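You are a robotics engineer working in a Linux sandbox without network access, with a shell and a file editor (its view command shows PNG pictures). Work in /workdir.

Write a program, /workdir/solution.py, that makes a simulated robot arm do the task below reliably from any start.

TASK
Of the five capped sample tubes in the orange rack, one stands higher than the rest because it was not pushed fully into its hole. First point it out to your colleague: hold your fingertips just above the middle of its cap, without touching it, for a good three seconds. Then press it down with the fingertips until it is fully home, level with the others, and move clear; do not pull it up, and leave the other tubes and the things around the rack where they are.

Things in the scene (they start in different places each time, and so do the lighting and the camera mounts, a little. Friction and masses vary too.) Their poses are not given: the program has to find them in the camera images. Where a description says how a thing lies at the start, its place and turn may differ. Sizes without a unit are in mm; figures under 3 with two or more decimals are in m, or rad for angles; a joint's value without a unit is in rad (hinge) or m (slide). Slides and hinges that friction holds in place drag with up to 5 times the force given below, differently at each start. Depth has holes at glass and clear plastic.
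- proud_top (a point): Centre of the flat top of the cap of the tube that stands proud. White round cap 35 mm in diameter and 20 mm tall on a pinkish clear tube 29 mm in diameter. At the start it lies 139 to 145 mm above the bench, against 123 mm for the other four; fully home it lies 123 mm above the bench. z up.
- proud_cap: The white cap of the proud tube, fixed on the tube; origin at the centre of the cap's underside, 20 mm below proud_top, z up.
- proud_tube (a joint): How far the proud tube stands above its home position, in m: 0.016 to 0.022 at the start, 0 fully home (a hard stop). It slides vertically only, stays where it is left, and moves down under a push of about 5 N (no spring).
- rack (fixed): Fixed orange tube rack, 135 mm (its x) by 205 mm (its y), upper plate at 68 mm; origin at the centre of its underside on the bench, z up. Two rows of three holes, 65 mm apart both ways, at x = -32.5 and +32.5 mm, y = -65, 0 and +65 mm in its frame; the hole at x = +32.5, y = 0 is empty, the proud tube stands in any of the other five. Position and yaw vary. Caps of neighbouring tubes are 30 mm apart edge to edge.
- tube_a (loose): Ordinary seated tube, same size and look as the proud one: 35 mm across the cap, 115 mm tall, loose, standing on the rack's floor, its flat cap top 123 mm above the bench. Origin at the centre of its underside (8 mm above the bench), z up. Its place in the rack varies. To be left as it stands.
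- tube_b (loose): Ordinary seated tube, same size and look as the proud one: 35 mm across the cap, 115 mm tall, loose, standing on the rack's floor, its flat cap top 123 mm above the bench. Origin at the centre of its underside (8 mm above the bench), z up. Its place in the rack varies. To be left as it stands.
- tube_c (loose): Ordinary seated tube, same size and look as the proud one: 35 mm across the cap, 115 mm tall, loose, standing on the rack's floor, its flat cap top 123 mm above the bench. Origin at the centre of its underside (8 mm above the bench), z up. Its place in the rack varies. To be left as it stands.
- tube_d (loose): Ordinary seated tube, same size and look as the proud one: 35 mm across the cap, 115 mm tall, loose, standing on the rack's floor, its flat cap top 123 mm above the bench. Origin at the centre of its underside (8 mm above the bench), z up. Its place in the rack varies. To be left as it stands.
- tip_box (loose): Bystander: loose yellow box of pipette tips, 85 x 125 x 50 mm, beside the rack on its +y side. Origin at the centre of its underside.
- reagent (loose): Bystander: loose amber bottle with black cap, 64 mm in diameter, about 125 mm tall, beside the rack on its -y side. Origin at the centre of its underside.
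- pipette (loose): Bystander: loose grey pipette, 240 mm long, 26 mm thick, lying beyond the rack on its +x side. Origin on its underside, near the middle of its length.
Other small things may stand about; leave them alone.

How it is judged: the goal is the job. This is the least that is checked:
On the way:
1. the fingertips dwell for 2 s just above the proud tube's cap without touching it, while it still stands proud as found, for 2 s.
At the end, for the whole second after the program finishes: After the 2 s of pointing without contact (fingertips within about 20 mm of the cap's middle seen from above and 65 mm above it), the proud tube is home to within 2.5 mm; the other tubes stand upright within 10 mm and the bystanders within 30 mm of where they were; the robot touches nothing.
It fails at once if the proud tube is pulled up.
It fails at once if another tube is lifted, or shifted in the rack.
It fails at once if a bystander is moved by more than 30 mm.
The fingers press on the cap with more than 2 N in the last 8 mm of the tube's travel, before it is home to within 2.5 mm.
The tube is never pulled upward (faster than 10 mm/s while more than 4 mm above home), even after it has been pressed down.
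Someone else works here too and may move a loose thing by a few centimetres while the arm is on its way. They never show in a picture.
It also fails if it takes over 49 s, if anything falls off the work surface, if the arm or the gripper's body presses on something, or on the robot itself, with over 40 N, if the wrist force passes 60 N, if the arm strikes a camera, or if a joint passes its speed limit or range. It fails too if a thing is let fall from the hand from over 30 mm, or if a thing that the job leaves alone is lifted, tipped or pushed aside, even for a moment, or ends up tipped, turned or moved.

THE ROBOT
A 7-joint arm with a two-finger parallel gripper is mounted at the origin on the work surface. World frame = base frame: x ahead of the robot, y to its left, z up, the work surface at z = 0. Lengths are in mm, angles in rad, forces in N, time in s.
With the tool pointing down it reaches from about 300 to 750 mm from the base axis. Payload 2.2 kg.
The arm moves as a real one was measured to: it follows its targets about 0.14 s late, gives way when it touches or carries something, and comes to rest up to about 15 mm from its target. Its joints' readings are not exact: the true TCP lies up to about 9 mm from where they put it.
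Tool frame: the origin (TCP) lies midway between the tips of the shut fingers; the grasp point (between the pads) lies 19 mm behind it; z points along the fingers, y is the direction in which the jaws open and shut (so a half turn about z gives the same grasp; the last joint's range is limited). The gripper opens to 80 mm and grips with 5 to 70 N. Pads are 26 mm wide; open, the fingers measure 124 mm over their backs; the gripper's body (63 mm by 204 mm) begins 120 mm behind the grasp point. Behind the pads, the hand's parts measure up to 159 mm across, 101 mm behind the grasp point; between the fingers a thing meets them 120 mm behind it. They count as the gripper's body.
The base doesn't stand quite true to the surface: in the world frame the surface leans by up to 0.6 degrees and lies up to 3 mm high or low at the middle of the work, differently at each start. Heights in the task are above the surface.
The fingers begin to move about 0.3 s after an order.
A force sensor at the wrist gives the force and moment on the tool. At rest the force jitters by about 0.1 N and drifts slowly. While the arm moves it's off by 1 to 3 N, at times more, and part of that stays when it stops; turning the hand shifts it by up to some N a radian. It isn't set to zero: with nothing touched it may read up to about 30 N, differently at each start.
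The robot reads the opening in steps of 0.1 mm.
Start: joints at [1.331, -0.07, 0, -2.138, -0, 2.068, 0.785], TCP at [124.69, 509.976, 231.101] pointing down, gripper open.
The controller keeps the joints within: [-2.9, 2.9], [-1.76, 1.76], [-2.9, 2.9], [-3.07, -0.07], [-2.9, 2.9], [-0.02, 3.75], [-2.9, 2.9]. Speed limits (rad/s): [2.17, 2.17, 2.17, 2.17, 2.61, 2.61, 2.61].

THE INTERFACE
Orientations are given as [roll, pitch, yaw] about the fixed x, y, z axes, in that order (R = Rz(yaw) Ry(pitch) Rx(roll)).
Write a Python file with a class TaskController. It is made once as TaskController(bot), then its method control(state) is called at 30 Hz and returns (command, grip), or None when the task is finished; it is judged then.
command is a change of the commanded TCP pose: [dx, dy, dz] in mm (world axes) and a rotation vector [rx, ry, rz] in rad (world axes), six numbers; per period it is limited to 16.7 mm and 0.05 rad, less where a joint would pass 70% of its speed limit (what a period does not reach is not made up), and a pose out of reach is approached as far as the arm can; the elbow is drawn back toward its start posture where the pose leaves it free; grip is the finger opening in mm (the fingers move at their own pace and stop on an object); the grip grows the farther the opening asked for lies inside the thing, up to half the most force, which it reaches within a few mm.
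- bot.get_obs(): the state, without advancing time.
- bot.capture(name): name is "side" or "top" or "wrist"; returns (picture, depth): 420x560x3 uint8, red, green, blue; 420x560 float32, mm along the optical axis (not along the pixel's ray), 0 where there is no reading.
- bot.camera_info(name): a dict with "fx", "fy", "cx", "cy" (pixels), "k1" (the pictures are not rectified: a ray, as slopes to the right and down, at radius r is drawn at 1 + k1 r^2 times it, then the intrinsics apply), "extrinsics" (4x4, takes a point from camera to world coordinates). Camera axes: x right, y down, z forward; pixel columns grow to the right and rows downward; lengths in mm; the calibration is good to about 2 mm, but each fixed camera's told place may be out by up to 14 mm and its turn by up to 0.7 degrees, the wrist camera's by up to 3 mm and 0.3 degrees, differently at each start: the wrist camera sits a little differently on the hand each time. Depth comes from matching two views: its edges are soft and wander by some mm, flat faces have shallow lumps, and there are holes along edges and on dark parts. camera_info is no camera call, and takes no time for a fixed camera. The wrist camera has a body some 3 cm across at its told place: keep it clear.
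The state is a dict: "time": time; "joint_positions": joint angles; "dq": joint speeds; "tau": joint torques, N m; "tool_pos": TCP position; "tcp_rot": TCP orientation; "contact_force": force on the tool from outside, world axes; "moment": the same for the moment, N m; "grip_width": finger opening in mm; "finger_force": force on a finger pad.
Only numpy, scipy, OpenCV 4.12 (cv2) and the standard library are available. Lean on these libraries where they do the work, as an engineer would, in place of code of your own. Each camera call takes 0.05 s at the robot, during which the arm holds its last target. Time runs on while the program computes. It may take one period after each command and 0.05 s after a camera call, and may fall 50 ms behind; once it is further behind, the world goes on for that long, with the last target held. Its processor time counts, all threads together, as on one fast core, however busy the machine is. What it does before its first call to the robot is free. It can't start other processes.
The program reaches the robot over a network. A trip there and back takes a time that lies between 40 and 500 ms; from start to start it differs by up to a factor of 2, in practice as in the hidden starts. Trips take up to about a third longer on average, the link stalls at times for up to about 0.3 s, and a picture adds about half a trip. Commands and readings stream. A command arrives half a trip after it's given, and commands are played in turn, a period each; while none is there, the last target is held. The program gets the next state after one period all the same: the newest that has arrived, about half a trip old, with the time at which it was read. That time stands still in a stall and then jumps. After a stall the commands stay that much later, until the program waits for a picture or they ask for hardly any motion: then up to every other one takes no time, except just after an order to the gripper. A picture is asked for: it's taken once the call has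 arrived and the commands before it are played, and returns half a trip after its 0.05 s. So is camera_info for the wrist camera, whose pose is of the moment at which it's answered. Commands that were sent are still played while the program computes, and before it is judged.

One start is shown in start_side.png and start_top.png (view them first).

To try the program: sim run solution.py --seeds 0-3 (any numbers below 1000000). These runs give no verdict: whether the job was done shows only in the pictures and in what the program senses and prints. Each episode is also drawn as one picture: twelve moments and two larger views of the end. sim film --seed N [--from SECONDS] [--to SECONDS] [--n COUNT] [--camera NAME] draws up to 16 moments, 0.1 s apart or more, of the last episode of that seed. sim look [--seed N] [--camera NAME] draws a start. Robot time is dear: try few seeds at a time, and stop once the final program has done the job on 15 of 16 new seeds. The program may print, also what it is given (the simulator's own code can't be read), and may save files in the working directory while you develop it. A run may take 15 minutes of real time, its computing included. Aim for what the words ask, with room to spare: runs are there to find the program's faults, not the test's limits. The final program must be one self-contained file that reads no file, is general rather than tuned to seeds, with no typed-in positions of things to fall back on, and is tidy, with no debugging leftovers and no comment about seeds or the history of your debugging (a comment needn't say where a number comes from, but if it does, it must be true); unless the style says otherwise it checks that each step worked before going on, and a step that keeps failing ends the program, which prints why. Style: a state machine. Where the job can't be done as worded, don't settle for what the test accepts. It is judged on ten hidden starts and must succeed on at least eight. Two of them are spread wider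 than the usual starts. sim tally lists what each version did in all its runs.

View /workdir/start_side.png

View /workdir/start_top.png

```bash
cd /workdir; ls -la; sim --help; sim run --help; sim look --help; sim film --help; python3 -V; nproc
```

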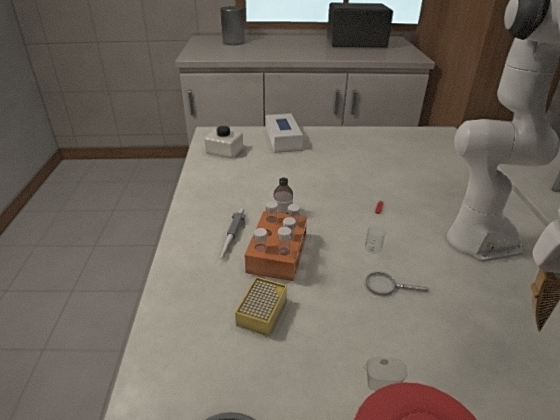

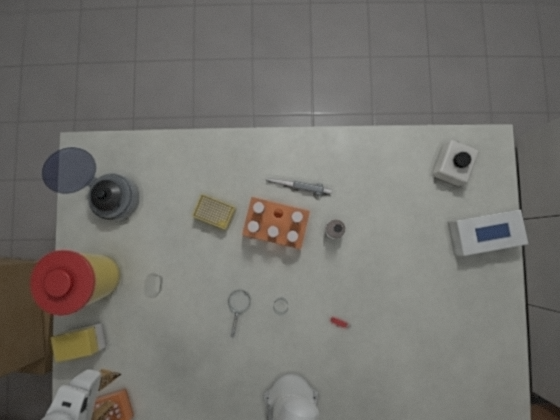

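```text
total 588
drwxr-xr-x  3 agent agent   4096 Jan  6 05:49 .
drwxr-xr-x 23 root  root    4096 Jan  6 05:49 ..
drwxr-xr-x  2 agent agent   4096 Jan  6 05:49 pics
-rw-r--r--  1 agent agent 318344 Jan  1  1970 start_side.png
-rw-r--r--  1 agent agent 267186 Jan  1  1970 start_top.png
usage: sim [-h] {run,look,film,tally} ...

positional arguments:
  {run,look,film,tally}

options:
  -h, --help            show this help message and exit
usage: sim run [-h] [--seeds SEEDS] [--film] program

positional arguments:
  program

options:
  -h, --help     show this help message and exit
  --seeds SEEDS
  --film
usage: sim look [-h] [--seed SEED] [--camera CAMERA]

options:
  -h, --help       show this help message and exit
  --seed SEED
  --camera CAMERA
usage: sim film [-h] [--seed SEED] [--from START] [--to STOP] [--n N]
                [--camera CAMERA]

options:
  -h, --help       show this help message and exit
  --seed SEED
  --from START
  --to STOP
  --n N
  --camera CAMERA
Python 3.13.15
4
```

```bash
cd /workdir; sim look --seed 0 --camera wrist; sim look --seed 1; sim look --seed 2 --camera top; ls pics; python3 -c "import matplotlib; print('mpl')"; python3 -c "import cv2,scipy;print(cv2.__version__,scipy.__version__)"
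```

```text
picture: /workdir/pics/look_1.png
picture: /workdir/pics/look_2.png
picture: /workdir/pics/look_3.png
look_1.png
look_2.png
look_3.png
4.12.0 1.16.1
Traceback (most recent call last):
  File "<string>", line 1, in <module>
    import matplotlib; print('mpl')
    ^^^^^^^^^^^^^^^^^
ModuleNotFoundError: No module named 'matplotlib'
```

View /workdir/pics/look_1.png

View /workdir/pics/look_2.png

View /workdir/pics/look_3.png

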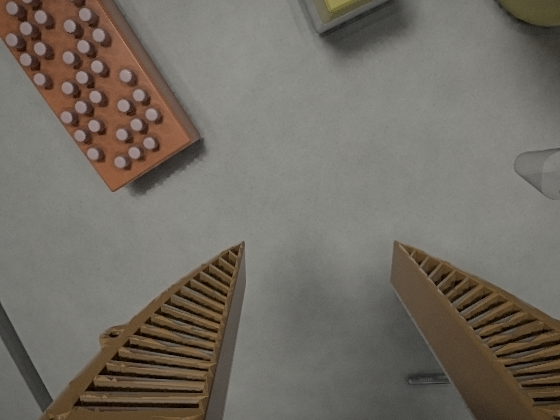

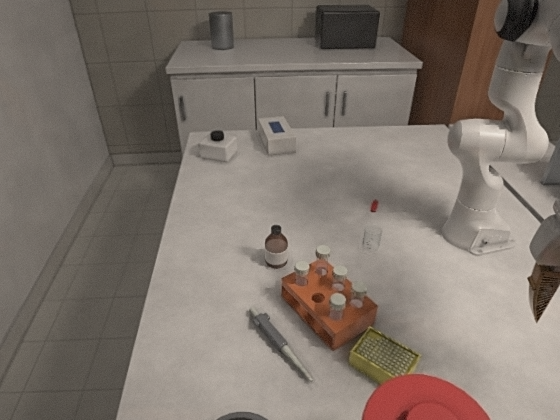

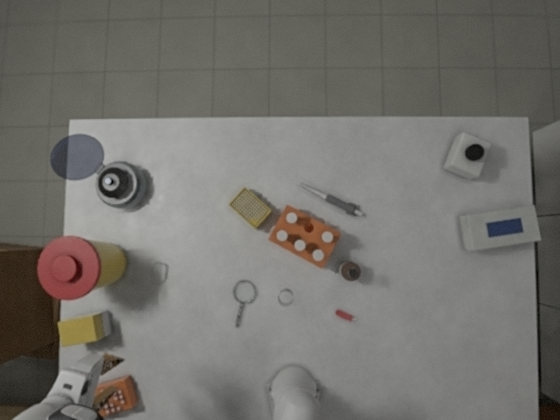

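```bash
cd /workdir; mkdir -p dev; cat > dev/probe0.py <<'E'
import numpy as np, pickle, time, os
class TaskController:
    def __init__(s,bot):
        s.bot=bot; s.n=0; s.d={}
    def control(s,st):
        if s.n==0:
            print(st)
            for c in ('top','side','wrist'):
                s.d[c]=(s.bot.capture(c),s.bot.camera_info(c)); print(c,s.d[c][1], s.bot.get_obs()['time'])
            s.d['st']=st
        s.n+=1
        if s.n<50: return np.zeros(6),0
        s.d['wrist2']=(s.bot.capture('wrist'),s.bot.camera_info('wrist')); s.d['st2']=st
        print(st)
        k=len([f for f in os.listdir('.') if f.startswith('p0_')])
        pickle.dump(s.d,open('p0_%d.pkl'%time.time_ns(),'wb'))
        return None
E
sim run dev/probe0.py --seeds 0-2; ls . dev
```

```text
seed 0: ran (3.97 s)
  peaks (forces smoothed over 0.04 s; joint_speed as a share of its limit): {'wrist_N': 0.03, 'joint_speed': 0.0}
  printed:
    {'time': 0.0, 'joint_positions': array([ 1.33099520e+00, -6.95525158e-02, -1.23687588e-03, -2.13751929e+00,
            1.45697397e-07,  2.06789129e+00,  7.85009383e-01]), 'dq': array([-0.00260435, -0.00103428, -0.00211674, -0.00011649,  0.00096475,
            0.00397534,  0.00058605]), 'tau': array([ 8.49889187e-02, -2.79898324e+01,  1.29125621e-01,  2.26040385e+01,
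            5.58162015e-01,  2.38055688e+00, -1.33539294e-02]), 'tool_pos': array([125.35483116, 509.99497675, 231.02981395]), 'tcp_rot': array([-3.14150657e+00,  7.55408590e-05,  1.32975187e+00]), 'contact_force': array([ 2.39881001,  4.38995612, -7.33910677]), 'moment': array([ 0.11391879, -0.14700653, -0.05249227]), 'finger_force': 0.0, 'grip_width': 80.497}
    top {'fx': 350.95147899359955, 'fy': 350.95147899359955, 'cx': 288.5243234290211, 'cy': 213.44828303555275, 'k1': -0.036931747150076966, 'extrinsics': array([[ 5.41364342e-03, -9.97571258e-01,  6.94426265e-02,
             5.27295007e+02],
           [-9.99960114e-01, -4.90712254e-03,  7.46260778e-03,
            -1.61197223e+01],
           [-7.10371955e-03, -6.94802567e-02, -9.97558034e-01,
             1.27223196e+03],
           [ 0.00000000e+00,  0.00000000e+00,  0.00000000e+00,
             1.00000000e+00]])} 0.1417
    side {'fx': 397.93704914246865, 'fy': 397.93704914246865, 'cx': 277.55933988827456, 'cy': 211.66586568652934, 'k1': -0.0619289919518735, 'extrinsics': array([[-9.99491774e-01,  1.67436862e-02, -2.71264039e-02,
             6.37252857e+02],
           [ 3.17444811e-02,  6.00522065e-01, -7.98977808e-01,
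             9.16471192e+02],
           [ 2.91217033e-03, -7.99432860e-01, -6.00748384e-01,
             7.97441728e+02],
           [ 0.00000000e+00,  0.00000000e+00,  0.00000000e+00,
             1.00000000e+00]])} 0.3667
    wrist {'fx': 367.2497967937532, 'fy': 367.2497967937532, 'cx': 278.41194689617004, 'cy': 207.3570598201449, 'k1': -0.048613643685793295, 'extrinsics': array([[ 9.70964107e-01, -2.29920423e-01, -6.60704392e-02,
             1.23959108e+02],
           [-2.39224954e-01, -9.32788545e-01, -2.69586631e-01,
             5.95999695e+02],
           [ 3.53723359e-04,  2.77564640e-01, -9.60706899e-01,
             4.17258949e+02],
           [ 0.00000000e+00,  0.00000000e+00,  0.00000000e+00,
             1.00000000e+00]])} 0.675
    {'time': 2.3083, 'joint_positions': array([ 1.33099743e+00, -6.95488393e-02, -1.24760589e-03, -2.13752304e+00,
           -2.54496235e-07,  2.06791096e+00,  7.85004627e-01]), 'dq': array([ 0.00126874, -0.00121266,  0.00080372,  0.00223133, -0.00079457,
            0.00078143,  0.00016811]), 'tau': array([ 1.38846484e-01, -2.79817227e+01,  1.04918435e-01,  2.26327379e+01,
            5.87959833e-01,  2.38732070e+00, -9.60239926e-03]), 'tool_pos': array([125.36017002, 509.99797033, 231.02787017]), 'tcp_rot': array([-3.14150618e+00,  6.33001519e-05,  1.32974834e+00]), 'contact_force': array([ 2.45284549,  4.39388849, -7.41298301]), 'moment': array([ 0.11422788, -0.14957254, -0.05564846]), 'finger_force': 0.0, 'grip_width': 0.505}
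seed 1: ran (4.37 s)
  peaks (forces smoothed over 0.04 s; joint_speed as a share of its limit): {'wrist_N': 0.04, 'joint_speed': 0.0}
  printed:
    {'time': 0.0, 'joint_positions': array([ 1.33100085e+00, -6.95489321e-02, -1.23960845e-03, -2.13752639e+00,
            1.66334250e-06,  2.06790817e+00,  7.84997509e-01]), 'dq': array([-2.24269448e-03,  1.19363040e-05,  2.86159633e-03,  2.38738924e-03,
            1.50398590e-03,  2.11349450e-03,  1.28863025e-03]), 'tau': array([-1.00446670e-01, -2.77480072e+01, -5.41572636e-02,  2.26971781e+01,
            5.85804183e-01,  2.41082615e+00, -1.35559702e-02]), 'tool_pos': array([125.35343334, 509.99728388, 231.02611892]), 'tcp_rot': array([-3.14150505e+00,  6.93344710e-05,  1.32976594e+00]), 'contact_force': array([ 0.59280285, -4.3423272 , -1.8967308 ]), 'moment': array([-0.04683541,  0.00501234, -0.04252908]), 'finger_force': 0.0, 'grip_width': 80.497}
    top {'fx': 350.95147899359955, 'fy': 350.95147899359955, 'cx': 288.5243234290211, 'cy': 213.44828303555275, 'k1': -0.036931747150076966, 'extrinsics': array([[ 1.48038640e-02, -9.97784765e-01,  6.48568250e-02,
             5.26847835e+02],
           [-9.99689178e-01, -1.60710121e-02, -1.90596509e-02,
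             1.53389090e+01],
           [ 2.00597441e-02, -6.45545096e-02, -9.97712545e-01,
             1.24567943e+03],
           [ 0.00000000e+00,  0.00000000e+00,  0.00000000e+00,
             1.00000000e+00]])} 0.1917
    side {'fx': 397.93704914246865, 'fy': 397.93704914246865, 'cx': 277.55933988827456, 'cy': 211.66586568652934, 'k1': -0.0619289919518735, 'extrinsics': array([[-9.97481527e-01,  3.36098531e-02, -6.24578422e-02,
             6.60322743e+02],
           [ 7.03253907e-02,  5.83094053e-01, -8.09355092e-01,
             9.17929089e+02],
           [ 9.21649058e-03, -8.11709125e-01, -5.83989172e-01,
             7.85352476e+02],
           [ 0.00000000e+00,  0.00000000e+00,  0.00000000e+00,
             1.00000000e+00]])} 0.4667
    wrist {'fx': 367.2497967937532, 'fy': 367.2497967937532, 'cx': 278.41194689617004, 'cy': 207.3570598201449, 'k1': -0.048613643685793295, 'extrinsics': array([[ 9.70965366e-01, -2.29915783e-01, -6.60680799e-02,
             1.23958507e+02],
           [-2.39219842e-01, -9.32790275e-01, -2.69585182e-01,
             5.95999203e+02],
           [ 3.54225770e-04,  2.77562671e-01, -9.60707468e-01,
             4.17262657e+02],
           [ 0.00000000e+00,  0.00000000e+00,  0.00000000e+00,
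             1.00000000e+00]])} 0.9167
    {'time': 2.5417, 'joint_positions': array([ 1.33100139e+00, -6.95494356e-02, -1.23707911e-03, -2.13751820e+00,
           -4.92216385e-07,  2.06790908e+00,  7.84992559e-01]), 'dq': array([-5.49887000e-05, -1.31820737e-03,  5.11505815e-04, -1.69614018e-03,
           -7.79939049e-04, -1.66475676e-03, -5.90013675e-04]), 'tau': array([ -0.07400669, -27.77282499,  -0.11625912,  22.62535935,
             0.51906983,   2.45415982,  -0.03276367]), 'tool_pos': array([125.3532832 , 510.00123153, 231.03027098]), 'tcp_rot': array([-3.14150712e+00,  5.97367702e-05,  1.32977498e+00]), 'contact_force': array([ 0.5177083 , -4.26992441, -1.86646382]), 'moment': array([-0.05211367,  0.00736609, -0.04687172]), 'finger_force': 0.0, 'grip_width': 0.505}
seed 2: ran (4.31 s)
  peaks (forces smoothed over 0.04 s; joint_speed as a share of its limit): {'wrist_N': 0.02, 'joint_speed': 0.0}
  printed:
    {'time': 0.0, 'joint_positions': array([ 1.33100880e+00, -6.95464321e-02, -1.24297663e-03, -2.13751968e+00,
           -5.08760990e-06,  2.06791251e+00,  7.85001436e-01]), 'dq': array([ 0.0016036 ,  0.00172611,  0.00153005, -0.00157475,  0.00124826,
            0.00041658,  0.00033588]), 'tau': array([  0.13027017, -28.03429986,   0.14367846,  22.59105447,
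             0.56773235,   2.37871259,  -0.04928955]), 'tool_pos': array([125.35353298, 510.00131217, 231.02830504]), 'tcp_rot': array([-3.14151075e+00,  6.07927445e-05,  1.32976983e+00]), 'contact_force': array([-0.18132468, -1.52540625, -6.34007256]), 'moment': array([ 0.04484941,  0.09507905, -0.0254798 ]), 'finger_force': 0.0, 'grip_width': 80.497}
    top {'fx': 350.95147899359955, 'fy': 350.95147899359955, 'cx': 288.5243234290211, 'cy': 213.44828303555275, 'k1': -0.036931747150076966, 'extrinsics': array([[ 1.21481135e-03, -9.97474503e-01,  7.10150735e-02,
             5.19156698e+02],
           [-9.99214344e-01,  1.60235649e-03,  3.95995741e-02,
            -2.65346075e+01],
           [-3.96133570e-02, -7.10073862e-02, -9.96688885e-01,
             1.25443837e+03],
           [ 0.00000000e+00,  0.00000000e+00,  0.00000000e+00,
             1.00000000e+00]])} 0.25
    side {'fx': 397.93704914246865, 'fy': 397.93704914246865, 'cx': 277.55933988827456, 'cy': 211.66586568652934, 'k1': -0.0619289919518735, 'extrinsics': array([[-9.99645274e-01,  8.48564374e-03, -2.52451929e-02,
             6.39621721e+02],
           [ 2.53235689e-02,  5.96415842e-01, -8.02276050e-01,
             9.27794548e+02],
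           [ 8.24880424e-03, -8.02630760e-01, -5.96419165e-01,
             8.01906449e+02],
           [ 0.00000000e+00,  0.00000000e+00,  0.00000000e+00,
             1.00000000e+00]])} 0.4917
    wrist {'fx': 367.2497967937532, 'fy': 367.2497967937532, 'cx': 278.41194689617004, 'cy': 207.3570598201449, 'k1': -0.048613643685793295, 'extrinsics': array([[ 9.70963627e-01, -2.29922280e-01, -6.60710283e-02,
             1.23963707e+02],
           [-2.39226901e-01, -9.32788175e-01, -2.69586183e-01,
             5.95996491e+02],
           [ 3.53595746e-04,  2.77564345e-01, -9.60706984e-01,
             4.17264265e+02],
           [ 0.00000000e+00,  0.00000000e+00,  0.00000000e+00,
             1.00000000e+00]])} 0.8917
    {'time': 2.5417, 'joint_positions': array([ 1.33099459e+00, -6.95523056e-02, -1.25054684e-03, -2.13752014e+00,
            1.35352068e-05,  2.06791630e+00,  7.84998468e-01]), 'dq': array([ 4.92412199e-04,  1.51764724e-03,  8.36010815e-05, -1.28255097e-03,
            7.25071449e-04,  1.96262896e-03, -5.70274445e-04]), 'tau': array([ 1.66193108e-01, -2.80326789e+01,  1.42620627e-01,  2.25793758e+01,
            5.55764078e-01,  2.30772677e+00,  7.10574829e-03]), 'tool_pos': array([125.36075396, 510.00117197, 231.03150811]), 'tcp_rot': array([-3.14149385e+00,  5.15910672e-05,  1.32974215e+00]), 'contact_force': array([-0.1675268 , -1.57183297, -6.31824428]), 'moment': array([ 0.0466137 ,  0.09260119, -0.01582233]), 'finger_force': 0.0, 'grip_width': 0.505}
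seed 0 drawn, picture: /workdir/pics/film_3_0.png
seed 1 drawn, picture: /workdir/pics/film_3_1.png
seed 2 drawn, picture: /workdir/pics/film_3_2.png
3 run
.:
dev
p0_1799214628178744725.pkl
p0_1799214628349209802.pkl
p0_1799214628471830225.pkl
pics
start_side.png
start_top.png

dev:
probe0.py
```

```bash
cd /workdir; mv p0_* dev/; cat > dev/v.py <<'E'
import numpy as np, cv2, pickle, glob
def cloud(dep,ci):
    v,u=np.mgrid[:420,:560]
    xd=(u-ci['cx'])/ci['fx']; yd=(v-ci['cy'])/ci['fy']; x,y=xd.copy(),yd.copy()
    for _ in range(6):
        f=1+ci['k1']*(x*x+y*y); x,y=xd/f,yd/f
    P=np.dstack([x*dep,y*dep,dep]); E=np.array(ci['extrinsics'])
    return P@E[:3,:3].T+E[:3,3]
def hm(P,dep,lo=-10,hi=170):
    h=cv2.applyColorMap(np.clip((P[...,2]-lo)/(hi-lo)*255,0,255).astype(np.uint8),cv2.COLORMAP_TURBO); h[dep==0]=0; return h
E
cat > dev/a.py <<'E'
from v import *
rows=[]
for f in sorted(glob.glob('p0_*')):
    d=pickle.load(open(f,'rb'))
    (im,dep),ci=d['top']; P=cloud(dep,ci)
    (im2,dep2),ci2=d['wrist2']; P2=cloud(dep2,ci2)
    rows.append(np.hstack([im[...,::-1],hm(P,dep,-10,400),im2[...,::-1],hm(P2,dep2,200,300)]))
    m=(P[...,2]>150)&(dep>0)&(P[...,0]>200)&(P[...,1]>300); print(np.percentile(P[m],[0,50,99.5],axis=0))
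cv2.imwrite('../pics/a.png',np.vstack(rows))
E
cd dev; python3 a.py
```

View /workdir/pics/a.png

```text
[[200.03262081 464.56179526 150.17403239]
 [417.16163228 645.90823171 229.90792247]
 [518.99626609 775.27583071 473.96078134]]
[[200.04739248 479.24698129 150.20218094]
 [412.77503761 670.7243312  220.57616695]
 [503.12037582 790.26742281 428.12923289]]
[[200.00978682 465.35737231 150.0684204 ]
 [417.86783844 649.2450158  230.21868078]
 [518.48417052 779.79707295 476.51135119]]
```

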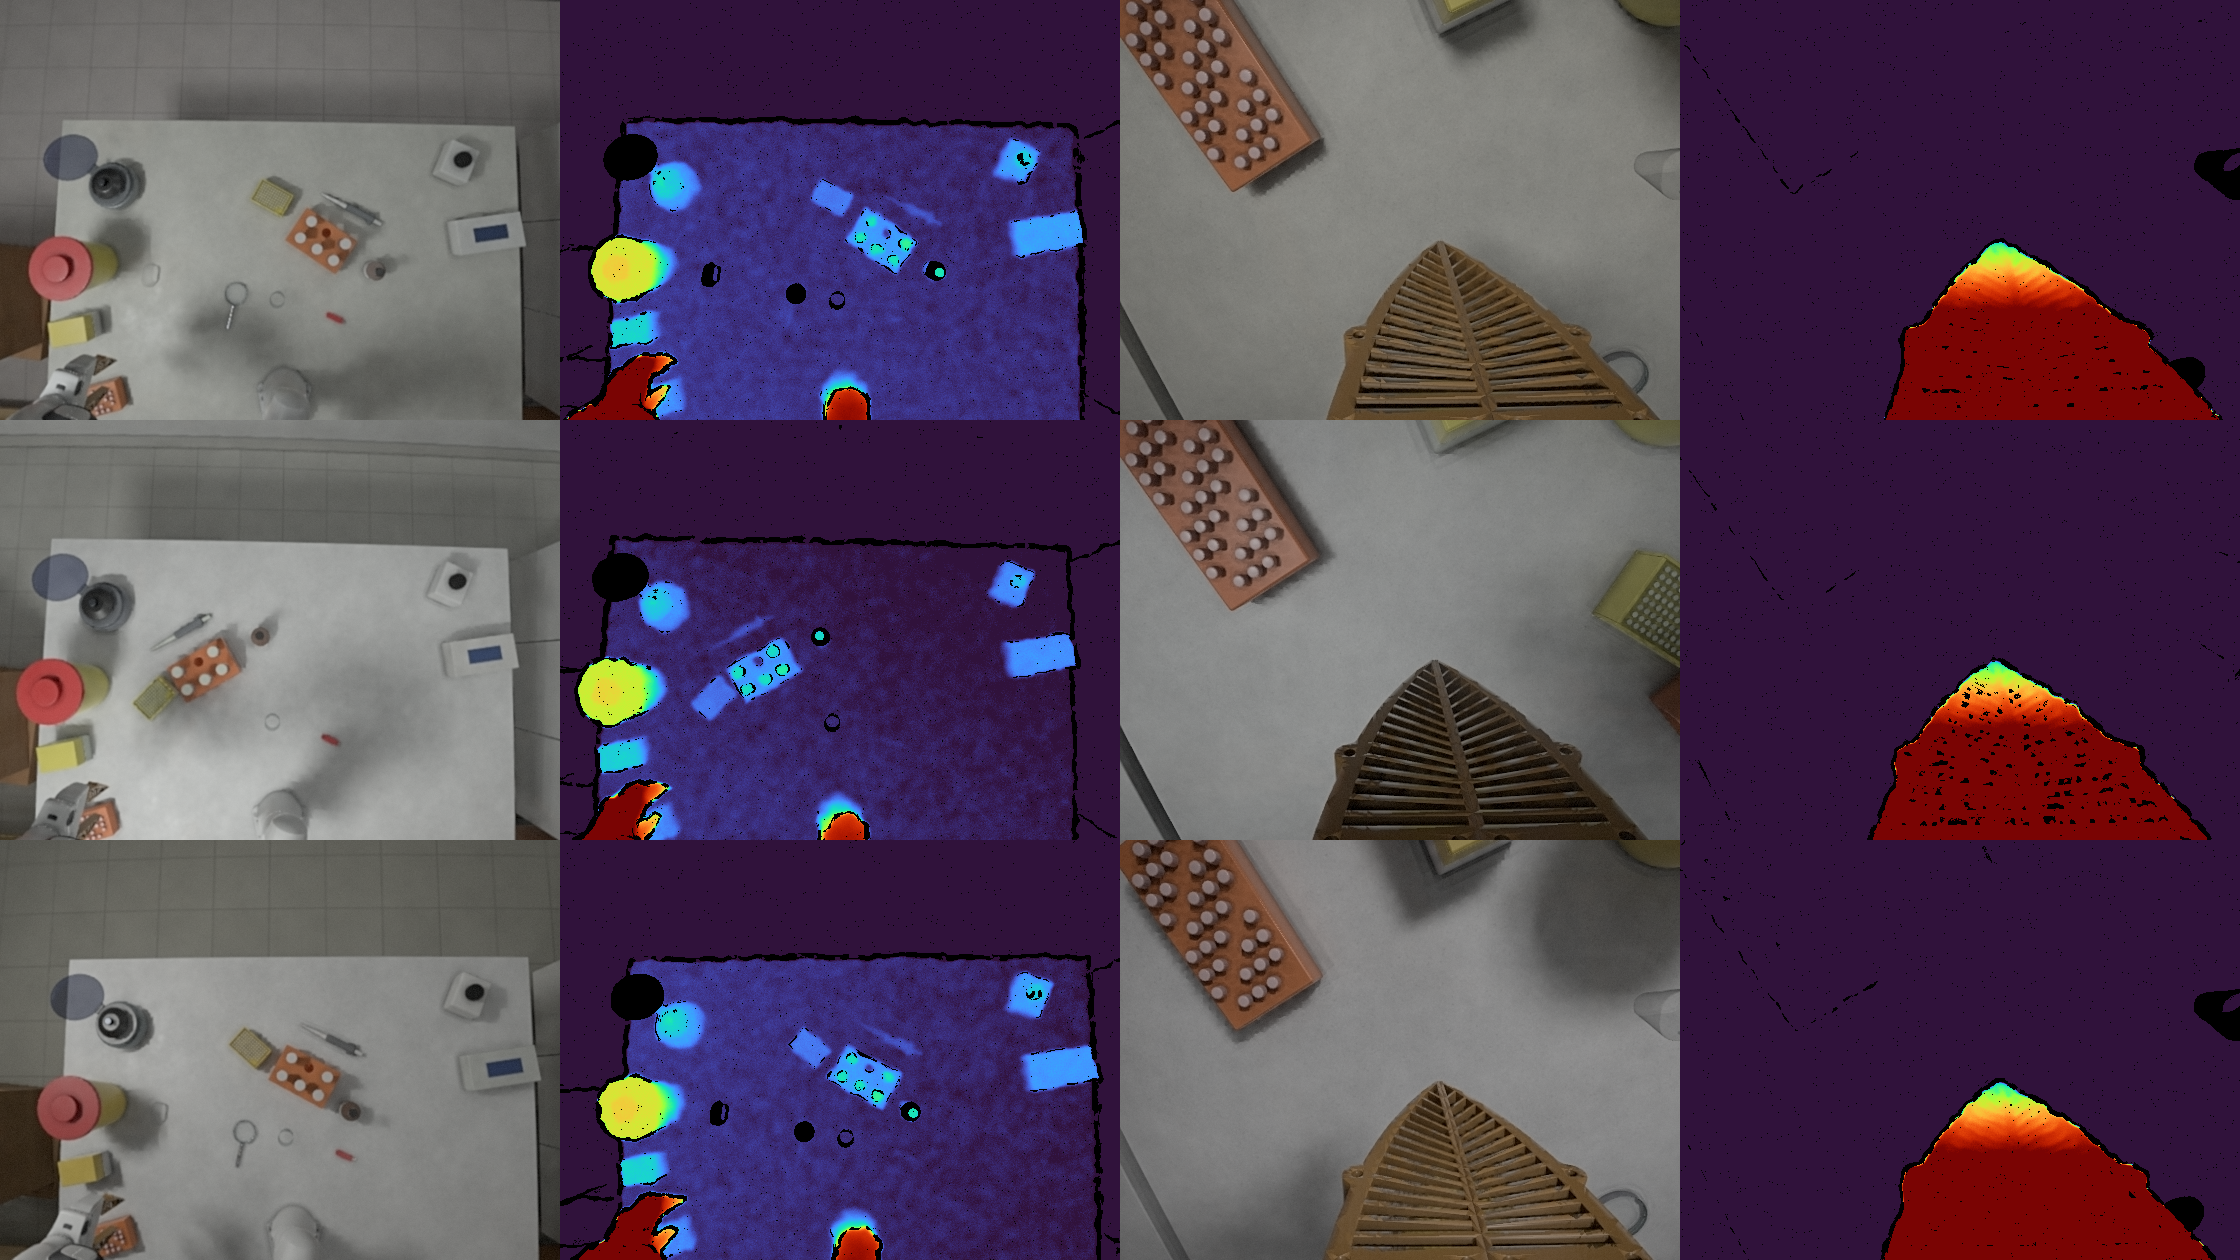

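```bash
cd /workdir; cat > dev/probe1.py <<'E'
import numpy as np, pickle, time, cv2
from scipy.spatial.transform import Rotation as R
def cloud(dep,ci):
    v,u=np.mgrid[:420,:560]
    xd=(u-ci['cx'])/ci['fx']; yd=(v-ci['cy'])/ci['fy']; x,y=xd.copy(),yd.copy()
    for _ in range(4):
        f=1+ci['k1']*(x*x+y*y); x,y=xd/f,yd/f
    P=np.dstack([x*dep,y*dep,dep]); E=np.array(ci['extrinsics'])
    return P@E[:3,:3].T+E[:3,3]
class TaskController:
    def __init__(s,bot):
        s.bot=bot; s.g=s.run(); s.log=[]; s.shots=[]
    def control(s,st):
        s.st=st
        try: c=next(s.g)
        except StopIteration:
            pickle.dump((s.log,s.shots),open('p1_%d.pkl'%time.time_ns(),'wb')); return None
        s.log.append((st,s.p.copy(),s.yaw))
        return c,0
    def step(s,p,yaw):
        c=np.r_[p-s.p,0,0,yaw-s.yaw]; s.p=p.copy(); s.yaw=yaw; return c
    def move(s,p,yaw,T):
        p0,y0=s.p.copy(),s.yaw; n=int(T*30)
        r0,a0,r1,a1=np.hypot(*p0[:2]),np.arctan2(p0[1],p0[0]),np.hypot(*p[:2]),np.arctan2(p[1],p[0])
        for i in range(1,n+1):
            u=i/n; u=u**3*(10-15*u+6*u*u); r=r0+(r1-r0)*u; a=a0+(a1-a0)*u
            yield s.step(np.array([r*np.cos(a),r*np.sin(a),p0[2]+(p[2]-p0[2])*u]),y0+(yaw-y0)*u)
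    def wait(s,T):
        for i in range(int(T*30)): yield np.zeros(6)
    def shot(s):
        s.shots.append((s.bot.capture('wrist'),s.bot.camera_info('wrist'),s.bot.get_obs()))
        print(round(s.st['time'],2),'err',(s.st['tool_pos']-s.p).round(1),s.st['tcp_rot'].round(3),round(s.yaw,3),s.st['contact_force'].round(1))
    def run(s):
        s.p=s.st['tool_pos'].copy(); s.yaw=s.st['tcp_rot'][2]
        im,dep=s.bot.capture('top'); P=cloud(dep,s.bot.camera_info('top'))
        h=cv2.cvtColor(im,cv2.COLOR_RGB2HSV)
        m=((h[...,0]<20)&(h[...,1]>90)&(P[...,2]>45)&(P[...,2]<100)&(P[...,0]>250)).astype(np.uint8)
        n,l,stt,_=cv2.connectedComponentsWithStats(m); k=1+np.argmax(stt[1:,4])
        c,sz,_=cv2.minAreaRect(P[l==k][:,:2].astype(np.float32)); c=np.array(c); print(c,sz)
        a=np.arctan2(c[1],c[0]); e=np.array([np.cos(a),np.sin(a)])
        yield from s.move(s.p+[0,0,90],s.yaw,1)
        yield from s.move(np.r_[c-60*e,320],a,2.5)
        yield from s.move(np.r_[c-60*e,240],a,1)
        yield from s.wait(1.2); s.shot(); s.shot()
        yield from s.move(np.r_[c-60*e,190],a,1)
        yield from s.wait(1.2); s.shot()
        q=np.r_[c-32*e,180]
        yield from s.move(q,a,1)
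        yield from s.wait(1.2); s.shot()
        for i in range(3):
            yield from s.move(s.p+(q-s.st['tool_pos']),a,.3)
            yield from s.wait(1.2); s.shot()
        for d in ([15,0,0],[-15,0,0],[0,15,0],[0,-15,0],[0,0,15],[0,0,-15]):
            for i in range(45): yield s.step(s.p+np.array(d)/45,a)
            yield from s.wait(.7)
E
sim run dev/probe1.py --seeds 0-1; mv p1_* dev/
cat > dev/b.py <<'E'
from v import *
rows=[]
for f in sorted(glob.glob('p1_*')):
    log,shots=pickle.load(open(f,'rb'))
    a=[];b=[]
    for i in (0,2,6):
        (im,dep),ci,st=shots[i]; P=cloud(dep,ci); a.append(im[...,::-1]); b.append(hm(P,dep,50,160))
    rows+=[np.hstack(a),np.hstack(b)]
    for st,p,y in log[-400::6]: print(round(st['time'],2),p.round(1),(st['tool_pos']-p).round(1),st['contact_force'].round(1))
cv2.imwrite('../pics/a.png',np.vstack(rows))
E
cd dev; python3 b.py
```

View /workdir/pics/a.png

```text
seed 0: ran (31.72 s)
  peaks (forces smoothed over 0.04 s; joint_speed as a share of its limit): {'wrist_N': 1.56, 'joint_speed': 0.31}
  printed:
    [ 520.43945312 -119.83638   ] (207.25523376464844, 137.61984252929688)
    5.85 err [-21.   32.6   2.1] [ 3.129  0.004 -0.232] -0.226 [ 8.8 -5.  -7.6]
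    5.85 err [-21.   32.6   2.1] [ 3.129  0.004 -0.232] -0.226 [ 8.8 -5.  -7.6]
    8.68 err [-20.4  32.6   1.2] [ 3.128  0.006 -0.231] -0.226 [ 8.9 -4.9 -7.4]
    11.2 err [-25.4  33.5  -1.6] [ 3.127e+00  3.000e-03 -2.310e-01] -0.226 [ 8.8 -4.9 -7.4]
    13.05 err [-22.2  33.   -3.2] [ 3.126 -0.006 -0.23 ] -0.226 [ 9.  -5.  -7.3]
    14.84 err [-19.3  32.2  -4.8] [ 3.125 -0.005 -0.231] -0.226 [ 8.8 -5.  -7.3]
    16.66 err [-17.3  31.7  -6.8] [ 3.125e+00 -2.000e-03 -2.320e-01] -0.226 [ 9.  -4.9 -7.4]
seed 1: ran (32.49 s)
  peaks (forces smoothed over 0.04 s; joint_speed as a share of its limit): {'wrist_N': 0.98, 'joint_speed': 0.17}
  printed:
    [476.84173584 279.6366272 ] (135.45916748046875, 214.82484436035156)
    5.89 err [-0.  -2.5 -0.1] [3.129 0.008 0.539] 0.53 [-3.7 -5.1 -1.7]
    5.89 err [-0.  -2.5 -0.1] [3.129 0.008 0.539] 0.53 [-3.7 -5.1 -1.7]
    8.93 err [ 0.  -2.2  0.1] [3.127 0.008 0.531] 0.53 [-3.5 -5.2 -1.5]
    11.59 err [-4.4 -4.9 -2. ] [3.125 0.004 0.526] 0.53 [-3.3 -5.3 -1.8]
    13.53 err [-3.3 -4.4 -2. ] [ 3.126e+00 -2.000e-03  5.290e-01] 0.53 [-3.6 -5.1 -1.6]
    15.45 err [-2.3 -3.9 -2. ] [ 3.126e+00 -2.000e-03  5.290e-01] 0.53 [-3.6 -5.2 -1.8]
    17.38 err [-1.3 -3.3 -2. ] [ 3.125e+00 -2.000e-03  5.290e-01] 0.53 [-3.7 -5.  -1.8]
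seed 0 drawn, picture: /workdir/pics/film_5_0.png
seed 1 drawn, picture: /workdir/pics/film_5_1.png
2 run
16.5 [ 508.5 -144.8  184.8] [-17.3  31.7  -6.7] [ 9.  -4.9 -7.5]
17.05 [ 509.5 -144.8  184.8] [-18.3  31.7  -6.7] [ 9.  -5.  -7.4]
17.25 [ 511.5 -144.8  184.8] [-20.2  31.8  -6.7] [ 8.8 -5.  -7.5]
17.45 [ 513.5 -144.8  184.8] [-22.   32.1  -6.6] [ 8.7 -5.3 -7.6]
17.65 [ 515.5 -144.8  184.8] [-22.8  32.3  -5.6] [ 8.6 -5.1 -8. ]
17.85 [ 517.5 -144.8  184.8] [-23.7  32.5  -4.4] [ 8.7 -4.6 -7.6]
18.04 [ 519.5 -144.8  184.8] [-24.7  32.7  -3.3] [ 9.  -4.9 -7.2]
18.25 [ 521.5 -144.8  184.8] [-25.6  32.9  -2.1] [ 8.4 -5.2 -7.5]
18.38 [ 523.5 -144.8  184.8] [-26.8  33.   -1.7] [ 8.8 -5.1 -7.1]
18.66 [ 523.5 -144.8  184.8] [-24.4  32.9  -1.8] [ 8.8 -4.9 -7.6]
18.85 [ 523.5 -144.8  184.8] [-23.1  32.9  -2. ] [ 8.7 -4.9 -7.5]
19.04 [ 523.5 -144.8  184.8] [-22.8  32.8  -2.1] [ 8.9 -5.2 -7.5]
19.25 [ 522.5 -144.8  184.8] [-21.8  32.8  -2.1] [ 8.9 -5.1 -7.4]
19.45 [ 520.5 -144.8  184.8] [-19.9  32.8  -2.1] [ 8.9 -5.  -7.4]
19.64 [ 518.5 -144.8  184.8] [-18.3  32.5  -2.2] [ 9.  -4.6 -7.2]
19.85 [ 516.5 -144.8  184.8] [-16.8  32.2  -2.3] [ 8.8 -5.  -7.4]
20.06 [ 514.5 -144.8  184.8] [-15.3  31.9  -2.4] [ 9.  -4.8 -7.3]
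20.24 [ 512.5 -144.8  184.8] [-13.7  31.6  -2.5] [ 8.8 -4.8 -7.3]
20.45 [ 510.5 -144.8  184.8] [-12.2  31.3  -2.6] [ 8.9 -4.9 -7.4]
20.66 [ 508.5 -144.8  184.8] [-10.8  31.   -3. ] [ 9.2 -5.  -7.6]
20.84 [ 508.5 -144.8  184.8] [-11.8  30.8  -3.9] [ 8.9 -5.1 -7.2]
21.06 [ 508.5 -144.8  184.8] [-12.6  30.7  -4.6] [ 8.7 -5.  -7.5]
21.26 [ 508.5 -144.8  184.8] [-12.6  30.7  -4.6] [ 8.8 -4.9 -7.4]
21.45 [ 508.5 -143.8  184.8] [-12.6  29.7  -4.6] [ 8.8 -4.9 -7.3]
21.66 [ 508.5 -141.8  184.8] [-12.5  28.   -4.6] [ 8.7 -4.7 -7.6]
21.85 [ 508.5 -139.8  184.8] [-12.4  27.4  -4.7] [ 9.2 -4.8 -7.1]
22.06 [ 508.5 -137.8  184.8] [-12.2  27.3  -5. ] [ 8.7 -4.9 -7.2]
22.15 [ 508.5 -135.8  184.8] [-12.2  26.1  -5.1] [ 8.8 -4.9 -7.7]
22.44 [ 508.5 -133.8  184.8] [-12.1  25.9  -5.4] [ 8.9 -4.7 -7.4]
22.65 [ 508.5 -131.8  184.8] [-12.   24.7  -5.5] [ 8.7 -5.  -7.5]
22.86 [ 508.5 -129.8  184.8] [-11.9  24.5  -5.7] [ 9.1 -4.5 -7.6]
23.05 [ 508.5 -129.8  184.8] [-11.8  26.1  -5.9] [ 8.6 -5.3 -7.1]
23.25 [ 508.5 -129.8  184.8] [-11.8  27.6  -6.1] [ 8.7 -4.8 -7.3]
23.46 [ 508.5 -129.8  184.8] [-11.9  28.   -6. ] [ 8.8 -4.7 -7.4]
23.63 [ 508.5 -130.8  184.8] [-11.9  29.   -6. ] [ 8.8 -4.9 -7.4]
23.81 [ 508.5 -132.8  184.8] [-11.9  31.   -6. ] [ 8.7 -4.8 -7.5]
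24.05 [ 508.5 -134.8  184.8] [-11.9  33.   -6. ] [ 8.8 -4.8 -7.6]
24.06 [ 508.5 -136.8  184.8] [-11.9  35.   -6. ] [ 8.7 -4.8 -7.5]
24.45 [ 508.5 -138.8  184.8] [-12.   36.6  -6. ] [ 8.8 -5.1 -7.4]
24.65 [ 508.5 -140.8  184.8] [-12.2  37.5  -6. ] [ 8.5 -4.7 -7.2]
24.85 [ 508.5 -142.8  184.8] [-12.6  37.8  -6. ] [ 8.8 -4.8 -7.6]
25.05 [ 508.5 -144.8  184.8] [-12.9  38.1  -6. ] [ 8.9 -5.  -7.6]
25.24 [ 508.5 -144.8  184.8] [-13.3  36.5  -6. ] [ 8.9 -5.3 -7.4]
25.46 [ 508.5 -144.8  184.8] [-13.7  34.6  -6. ] [ 8.8 -4.8 -7.6]
25.65 [ 508.5 -144.8  184.8] [-13.9  33.7  -6. ] [ 8.8 -5.  -7.3]
25.78 [ 508.5 -144.8  185.8] [-13.9  33.7  -7. ] [ 8.9 -4.9 -7.2]
26.05 [ 508.5 -144.8  187.8] [-13.9  33.7  -9. ] [ 8.8 -4.9 -7.2]
26.25 [ 508.5 -144.8  189.8] [-13.9  33.7 -11. ] [ 8.9 -5.  -7.2]
26.45 [ 508.5 -144.8  191.8] [-13.7  33.6 -12.2] [ 8.8 -5.2 -7.4]
26.63 [ 508.5 -144.8  193.8] [-13.7  33.6 -12.6] [ 8.6 -4.9 -7.6]
26.85 [ 508.5 -144.8  195.8] [-14.3  33.7 -12.5] [ 8.4 -5.2 -7.6]
26.92 [ 508.5 -144.8  197.8] [-14.5  33.7 -14. ] [ 8.7 -5.  -7.7]
27.24 [ 508.5 -144.8  199.8] [-15.4  33.8 -13.3] [ 9.  -4.7 -7.6]
27.45 [ 508.5 -144.8  199.8] [-15.9  33.9 -12. ] [ 9.  -4.9 -7.4]
27.66 [ 508.5 -144.8  199.8] [-16.1  33.9 -10.1] [ 8.8 -4.7 -7.5]
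27.85 [ 508.5 -144.8  199.8] [-16.   33.8  -9.1] [ 8.5 -5.  -7.5]
28.05 [ 508.5 -144.8  198.8] [-16.1  33.8  -8.1] [ 8.5 -5.  -7.4]
28.25 [ 508.5 -144.8  196.8] [-16.1  33.8  -6.1] [ 8.6 -5.  -7.6]
28.42 [ 508.5 -144.8  194.8] [-16.1  33.8  -4.1] [ 8.5 -4.9 -7.4]
28.42 [ 508.5 -144.8  192.8] [-16.1  33.8  -2.1] [ 8.5 -4.9 -7.4]
28.85 [ 508.5 -144.8  190.8] [-16.1  33.7  -0.1] [ 8.7 -4.9 -7.5]
29.05 [ 508.5 -144.8  188.8] [-16.1  33.7   1.9] [ 8.5 -4.9 -7.5]
29.25 [ 508.5 -144.8  186.8] [-16.1  33.7   3.9] [ 8.6 -4.9 -7.5]
29.45 [ 508.5 -144.8  184.8] [-16.9  33.9   5.1] [ 8.8 -5.  -7.5]
29.66 [ 508.5 -144.8  184.8] [-18.4  34.2   3.7] [ 9.  -5.  -7.8]
29.84 [ 508.5 -144.8  184.8] [-19.4  34.4   2.5] [ 8.9 -4.8 -7.5]
30.05 [ 508.5 -144.8  184.8] [-19.8  34.5   1.5] [ 8.9 -4.8 -7.5]
17.24 [451.6 267.3 182. ] [-1.3 -3.3 -2. ] [-3.7 -5.1 -1.8]
17.89 [452.6 267.3 182. ] [-2.3 -3.3 -2. ] [-3.8 -5.1 -1.7]
18.1 [454.6 267.3 182. ] [-4.3 -3.3 -2. ] [-3.6 -5.1 -1.7]
18.3 [456.6 267.3 182. ] [-6.  -3.8 -2. ] [-3.5 -5.2 -1.8]
18.48 [458.6 267.3 182. ] [-7.2 -4.3 -1.8] [-3.9 -5.4 -1.5]
18.69 [460.6 267.3 182. ] [-7.2 -4.2 -1.6] [-3.4 -5.4 -1.7]
18.9 [462.6 267.3 182. ] [-7.  -4.  -1.8] [-3.5 -5.6 -1.6]
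19.09 [464.6 267.3 182. ] [-6.9 -3.9 -1.9] [-3.5 -5.6 -1.9]
19.3 [466.6 267.3 182. ] [-6.6 -3.8 -1.9] [-3.4 -5.3 -2.1]
19.5 [466.6 267.3 182. ] [-4.5 -3.6 -2. ] [-3.6 -5.3 -1.7]
19.67 [466.6 267.3 182. ] [-3.  -3.5 -2.1] [-3.9 -5.2 -1.8]
19.89 [466.6 267.3 182. ] [-2.6 -3.5 -2.3] [-3.8 -5.3 -2. ]
20.1 [465.6 267.3 182. ] [-1.6 -3.4 -2.2] [-3.8 -5.4 -2. ]
20.3 [463.6 267.3 182. ] [ 0.4 -3.5 -2.2] [-3.9 -5.4 -2. ]
20.5 [461.6 267.3 182. ] [ 2.3 -3.2 -2.2] [-3.7 -5.5 -2. ]
20.69 [459.6 267.3 182. ] [ 3.8 -2.6 -2.3] [-3.7 -5.7 -1.6]
20.88 [457.6 267.3 182. ] [ 5.2 -2.  -2.3] [-3.8 -5.8 -1.9]
21.09 [455.6 267.3 182. ] [ 6.5 -1.3 -2.4] [-3.4 -5.6 -1.8]
21.3 [453.6 267.3 182. ] [ 7.8 -0.7 -2.5] [-3.3 -5.2 -1.8]
21.5 [451.6 267.3 182. ] [ 9.1 -0.1 -2.6] [-3.6 -5.2 -1.7]
21.69 [451.6 267.3 182. ] [ 8.2  0.3 -3.1] [-3.5 -5.2 -1.5]
21.89 [451.6 267.3 182. ] [ 7.2  0.4 -3.9] [-3.5 -5.2 -1.7]
22.1 [451.6 267.3 182. ] [ 7.1  0.4 -4. ] [-3.4 -5.1 -1.7]
22.3 [451.6 268.3 182. ] [ 7.1 -0.6 -4. ] [-3.5 -5.1 -1.7]
22.5 [451.6 270.3 182. ] [ 7.1 -2.6 -4. ] [-3.6 -5.2 -1.6]
22.68 [451.6 272.3 182. ] [ 6.6 -3.8 -4. ] [-3.4 -5.2 -1.5]
22.9 [451.6 274.3 182. ] [ 5.8 -4.4 -4. ] [-3.1 -5.1 -1.5]
23.1 [451.6 276.3 182. ] [ 5.  -5.2 -4. ] [-3.6 -4.8 -1.7]
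23.3 [451.6 278.3 182. ] [ 4.3 -6.  -4. ] [-3.2 -5.1 -1.5]
23.5 [451.6 280.3 182. ] [ 3.7 -6.9 -4. ] [-3.4 -5.2 -1.8]
23.7 [451.6 282.3 182. ] [ 3.  -7.7 -4. ] [-3.1 -5.1 -1.9]
23.9 [451.6 282.3 182. ] [ 2.3 -6.6 -4. ] [-3.2 -5.4 -1.8]
24.1 [451.6 282.3 182. ] [ 1.9 -5.9 -4. ] [-3.5 -5.4 -1.9]
24.3 [451.6 282.3 182. ] [ 1.8 -5.9 -4. ] [-3.3 -5.3 -1.9]
24.5 [451.6 281.3 182. ] [ 1.8 -4.9 -4. ] [-3.3 -5.2 -2. ]
24.7 [451.6 279.3 182. ] [ 1.8 -2.9 -4. ] [-3.3 -5.2 -1.9]
24.89 [451.6 277.3 182. ] [ 1.8 -0.9 -4. ] [-3.4 -5.3 -1.9]
25.08 [451.6 275.3 182. ] [ 1.8  1.1 -4. ] [-3.2 -5.2 -1.9]
25.29 [451.6 273.3 182. ] [ 2.3  2.5 -4. ] [-3.2 -5.1 -1.6]
25.49 [451.6 271.3 182. ] [ 3.   3.2 -4. ] [-3.3 -5.2 -2. ]
25.69 [451.6 269.3 182. ] [ 3.7  4.  -4. ] [-3.1 -5.  -1.9]
25.9 [451.6 267.3 182. ] [ 4.4  4.9 -4. ] [-3.4 -4.8 -1.9]
26.08 [451.6 267.3 182. ] [ 5.   3.9 -4. ] [-3.1 -5.3 -1.8]
26.3 [451.6 267.3 182. ] [ 5.5  3.  -4. ] [-3.4 -5.2 -1.9]
26.48 [451.6 267.3 182. ] [ 5.5  3.  -4. ] [-3.3 -5.1 -1.9]
26.68 [451.6 267.3 183. ] [ 5.5  3.  -5. ] [-3.4 -5.1 -1.9]
26.8 [451.6 267.3 185. ] [ 5.5  3.  -7. ] [-3.4 -5.2 -1.9]
27.1 [451.6 267.3 187. ] [ 5.5  3.  -9. ] [-3.4 -5.2 -2. ]
27.28 [451.6 267.3 189. ] [  5.4   2.9 -11. ] [-3.4 -5.2 -2.1]
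27.5 [451.6 267.3 191. ] [  5.    2.7 -12.6] [-3.6 -5.3 -2. ]
27.7 [451.6 267.3 193. ] [  4.5   2.4 -12.9] [-3.2 -5.2 -1.7]
27.9 [451.6 267.3 195. ] [  4.    2.1 -12.9] [-3.3 -5.1 -2. ]
28.09 [451.6 267.3 197. ] [  3.6   1.8 -13.3] [-3.  -5.1 -1.8]
28.3 [451.6 267.3 197. ] [  3.1   1.5 -11.6] [-3.1 -5.2 -2.1]
28.49 [451.6 267.3 197. ] [  2.7   1.2 -10. ] [-3.1 -5.5 -1.6]
28.67 [451.6 267.3 197. ] [ 2.6  1.2 -9.3] [-3.4 -5.4 -2. ]
28.88 [451.6 267.3 196. ] [ 2.6  1.2 -8.3] [-3.4 -5.3 -2. ]
29.1 [451.6 267.3 194. ] [ 2.6  1.2 -6.3] [-3.4 -5.2 -2.1]
29.29 [451.6 267.3 192. ] [ 2.6  1.2 -4.3] [-3.4 -5.3 -2. ]
29.49 [451.6 267.3 190. ] [ 2.6  1.2 -2.3] [-3.3 -5.3 -2.1]
29.69 [451.6 267.3 188. ] [ 2.6  1.2 -0.3] [-3.3 -5.2 -2.1]
29.89 [451.6 267.3 186. ] [2.6 1.2 1.7] [-3.3 -5.3 -1.9]
30.1 [451.6 267.3 184. ] [2.  0.8 3. ] [-3.6 -5.1 -1.8]
30.28 [451.6 267.3 182. ] [0.9 0.2 3.8] [-3.3 -5.  -1.9]
30.5 [451.6 267.3 182. ] [-0.3 -0.5  2.3] [-3.  -4.8 -1.8]
30.7 [451.6 267.3 182. ] [-0.7 -0.8  1.4] [-3.3 -4.9 -1.9]
30.9 [451.6 267.3 182. ] [-0.8 -0.8  1.3] [-3.3 -4.9 -1.8]
```

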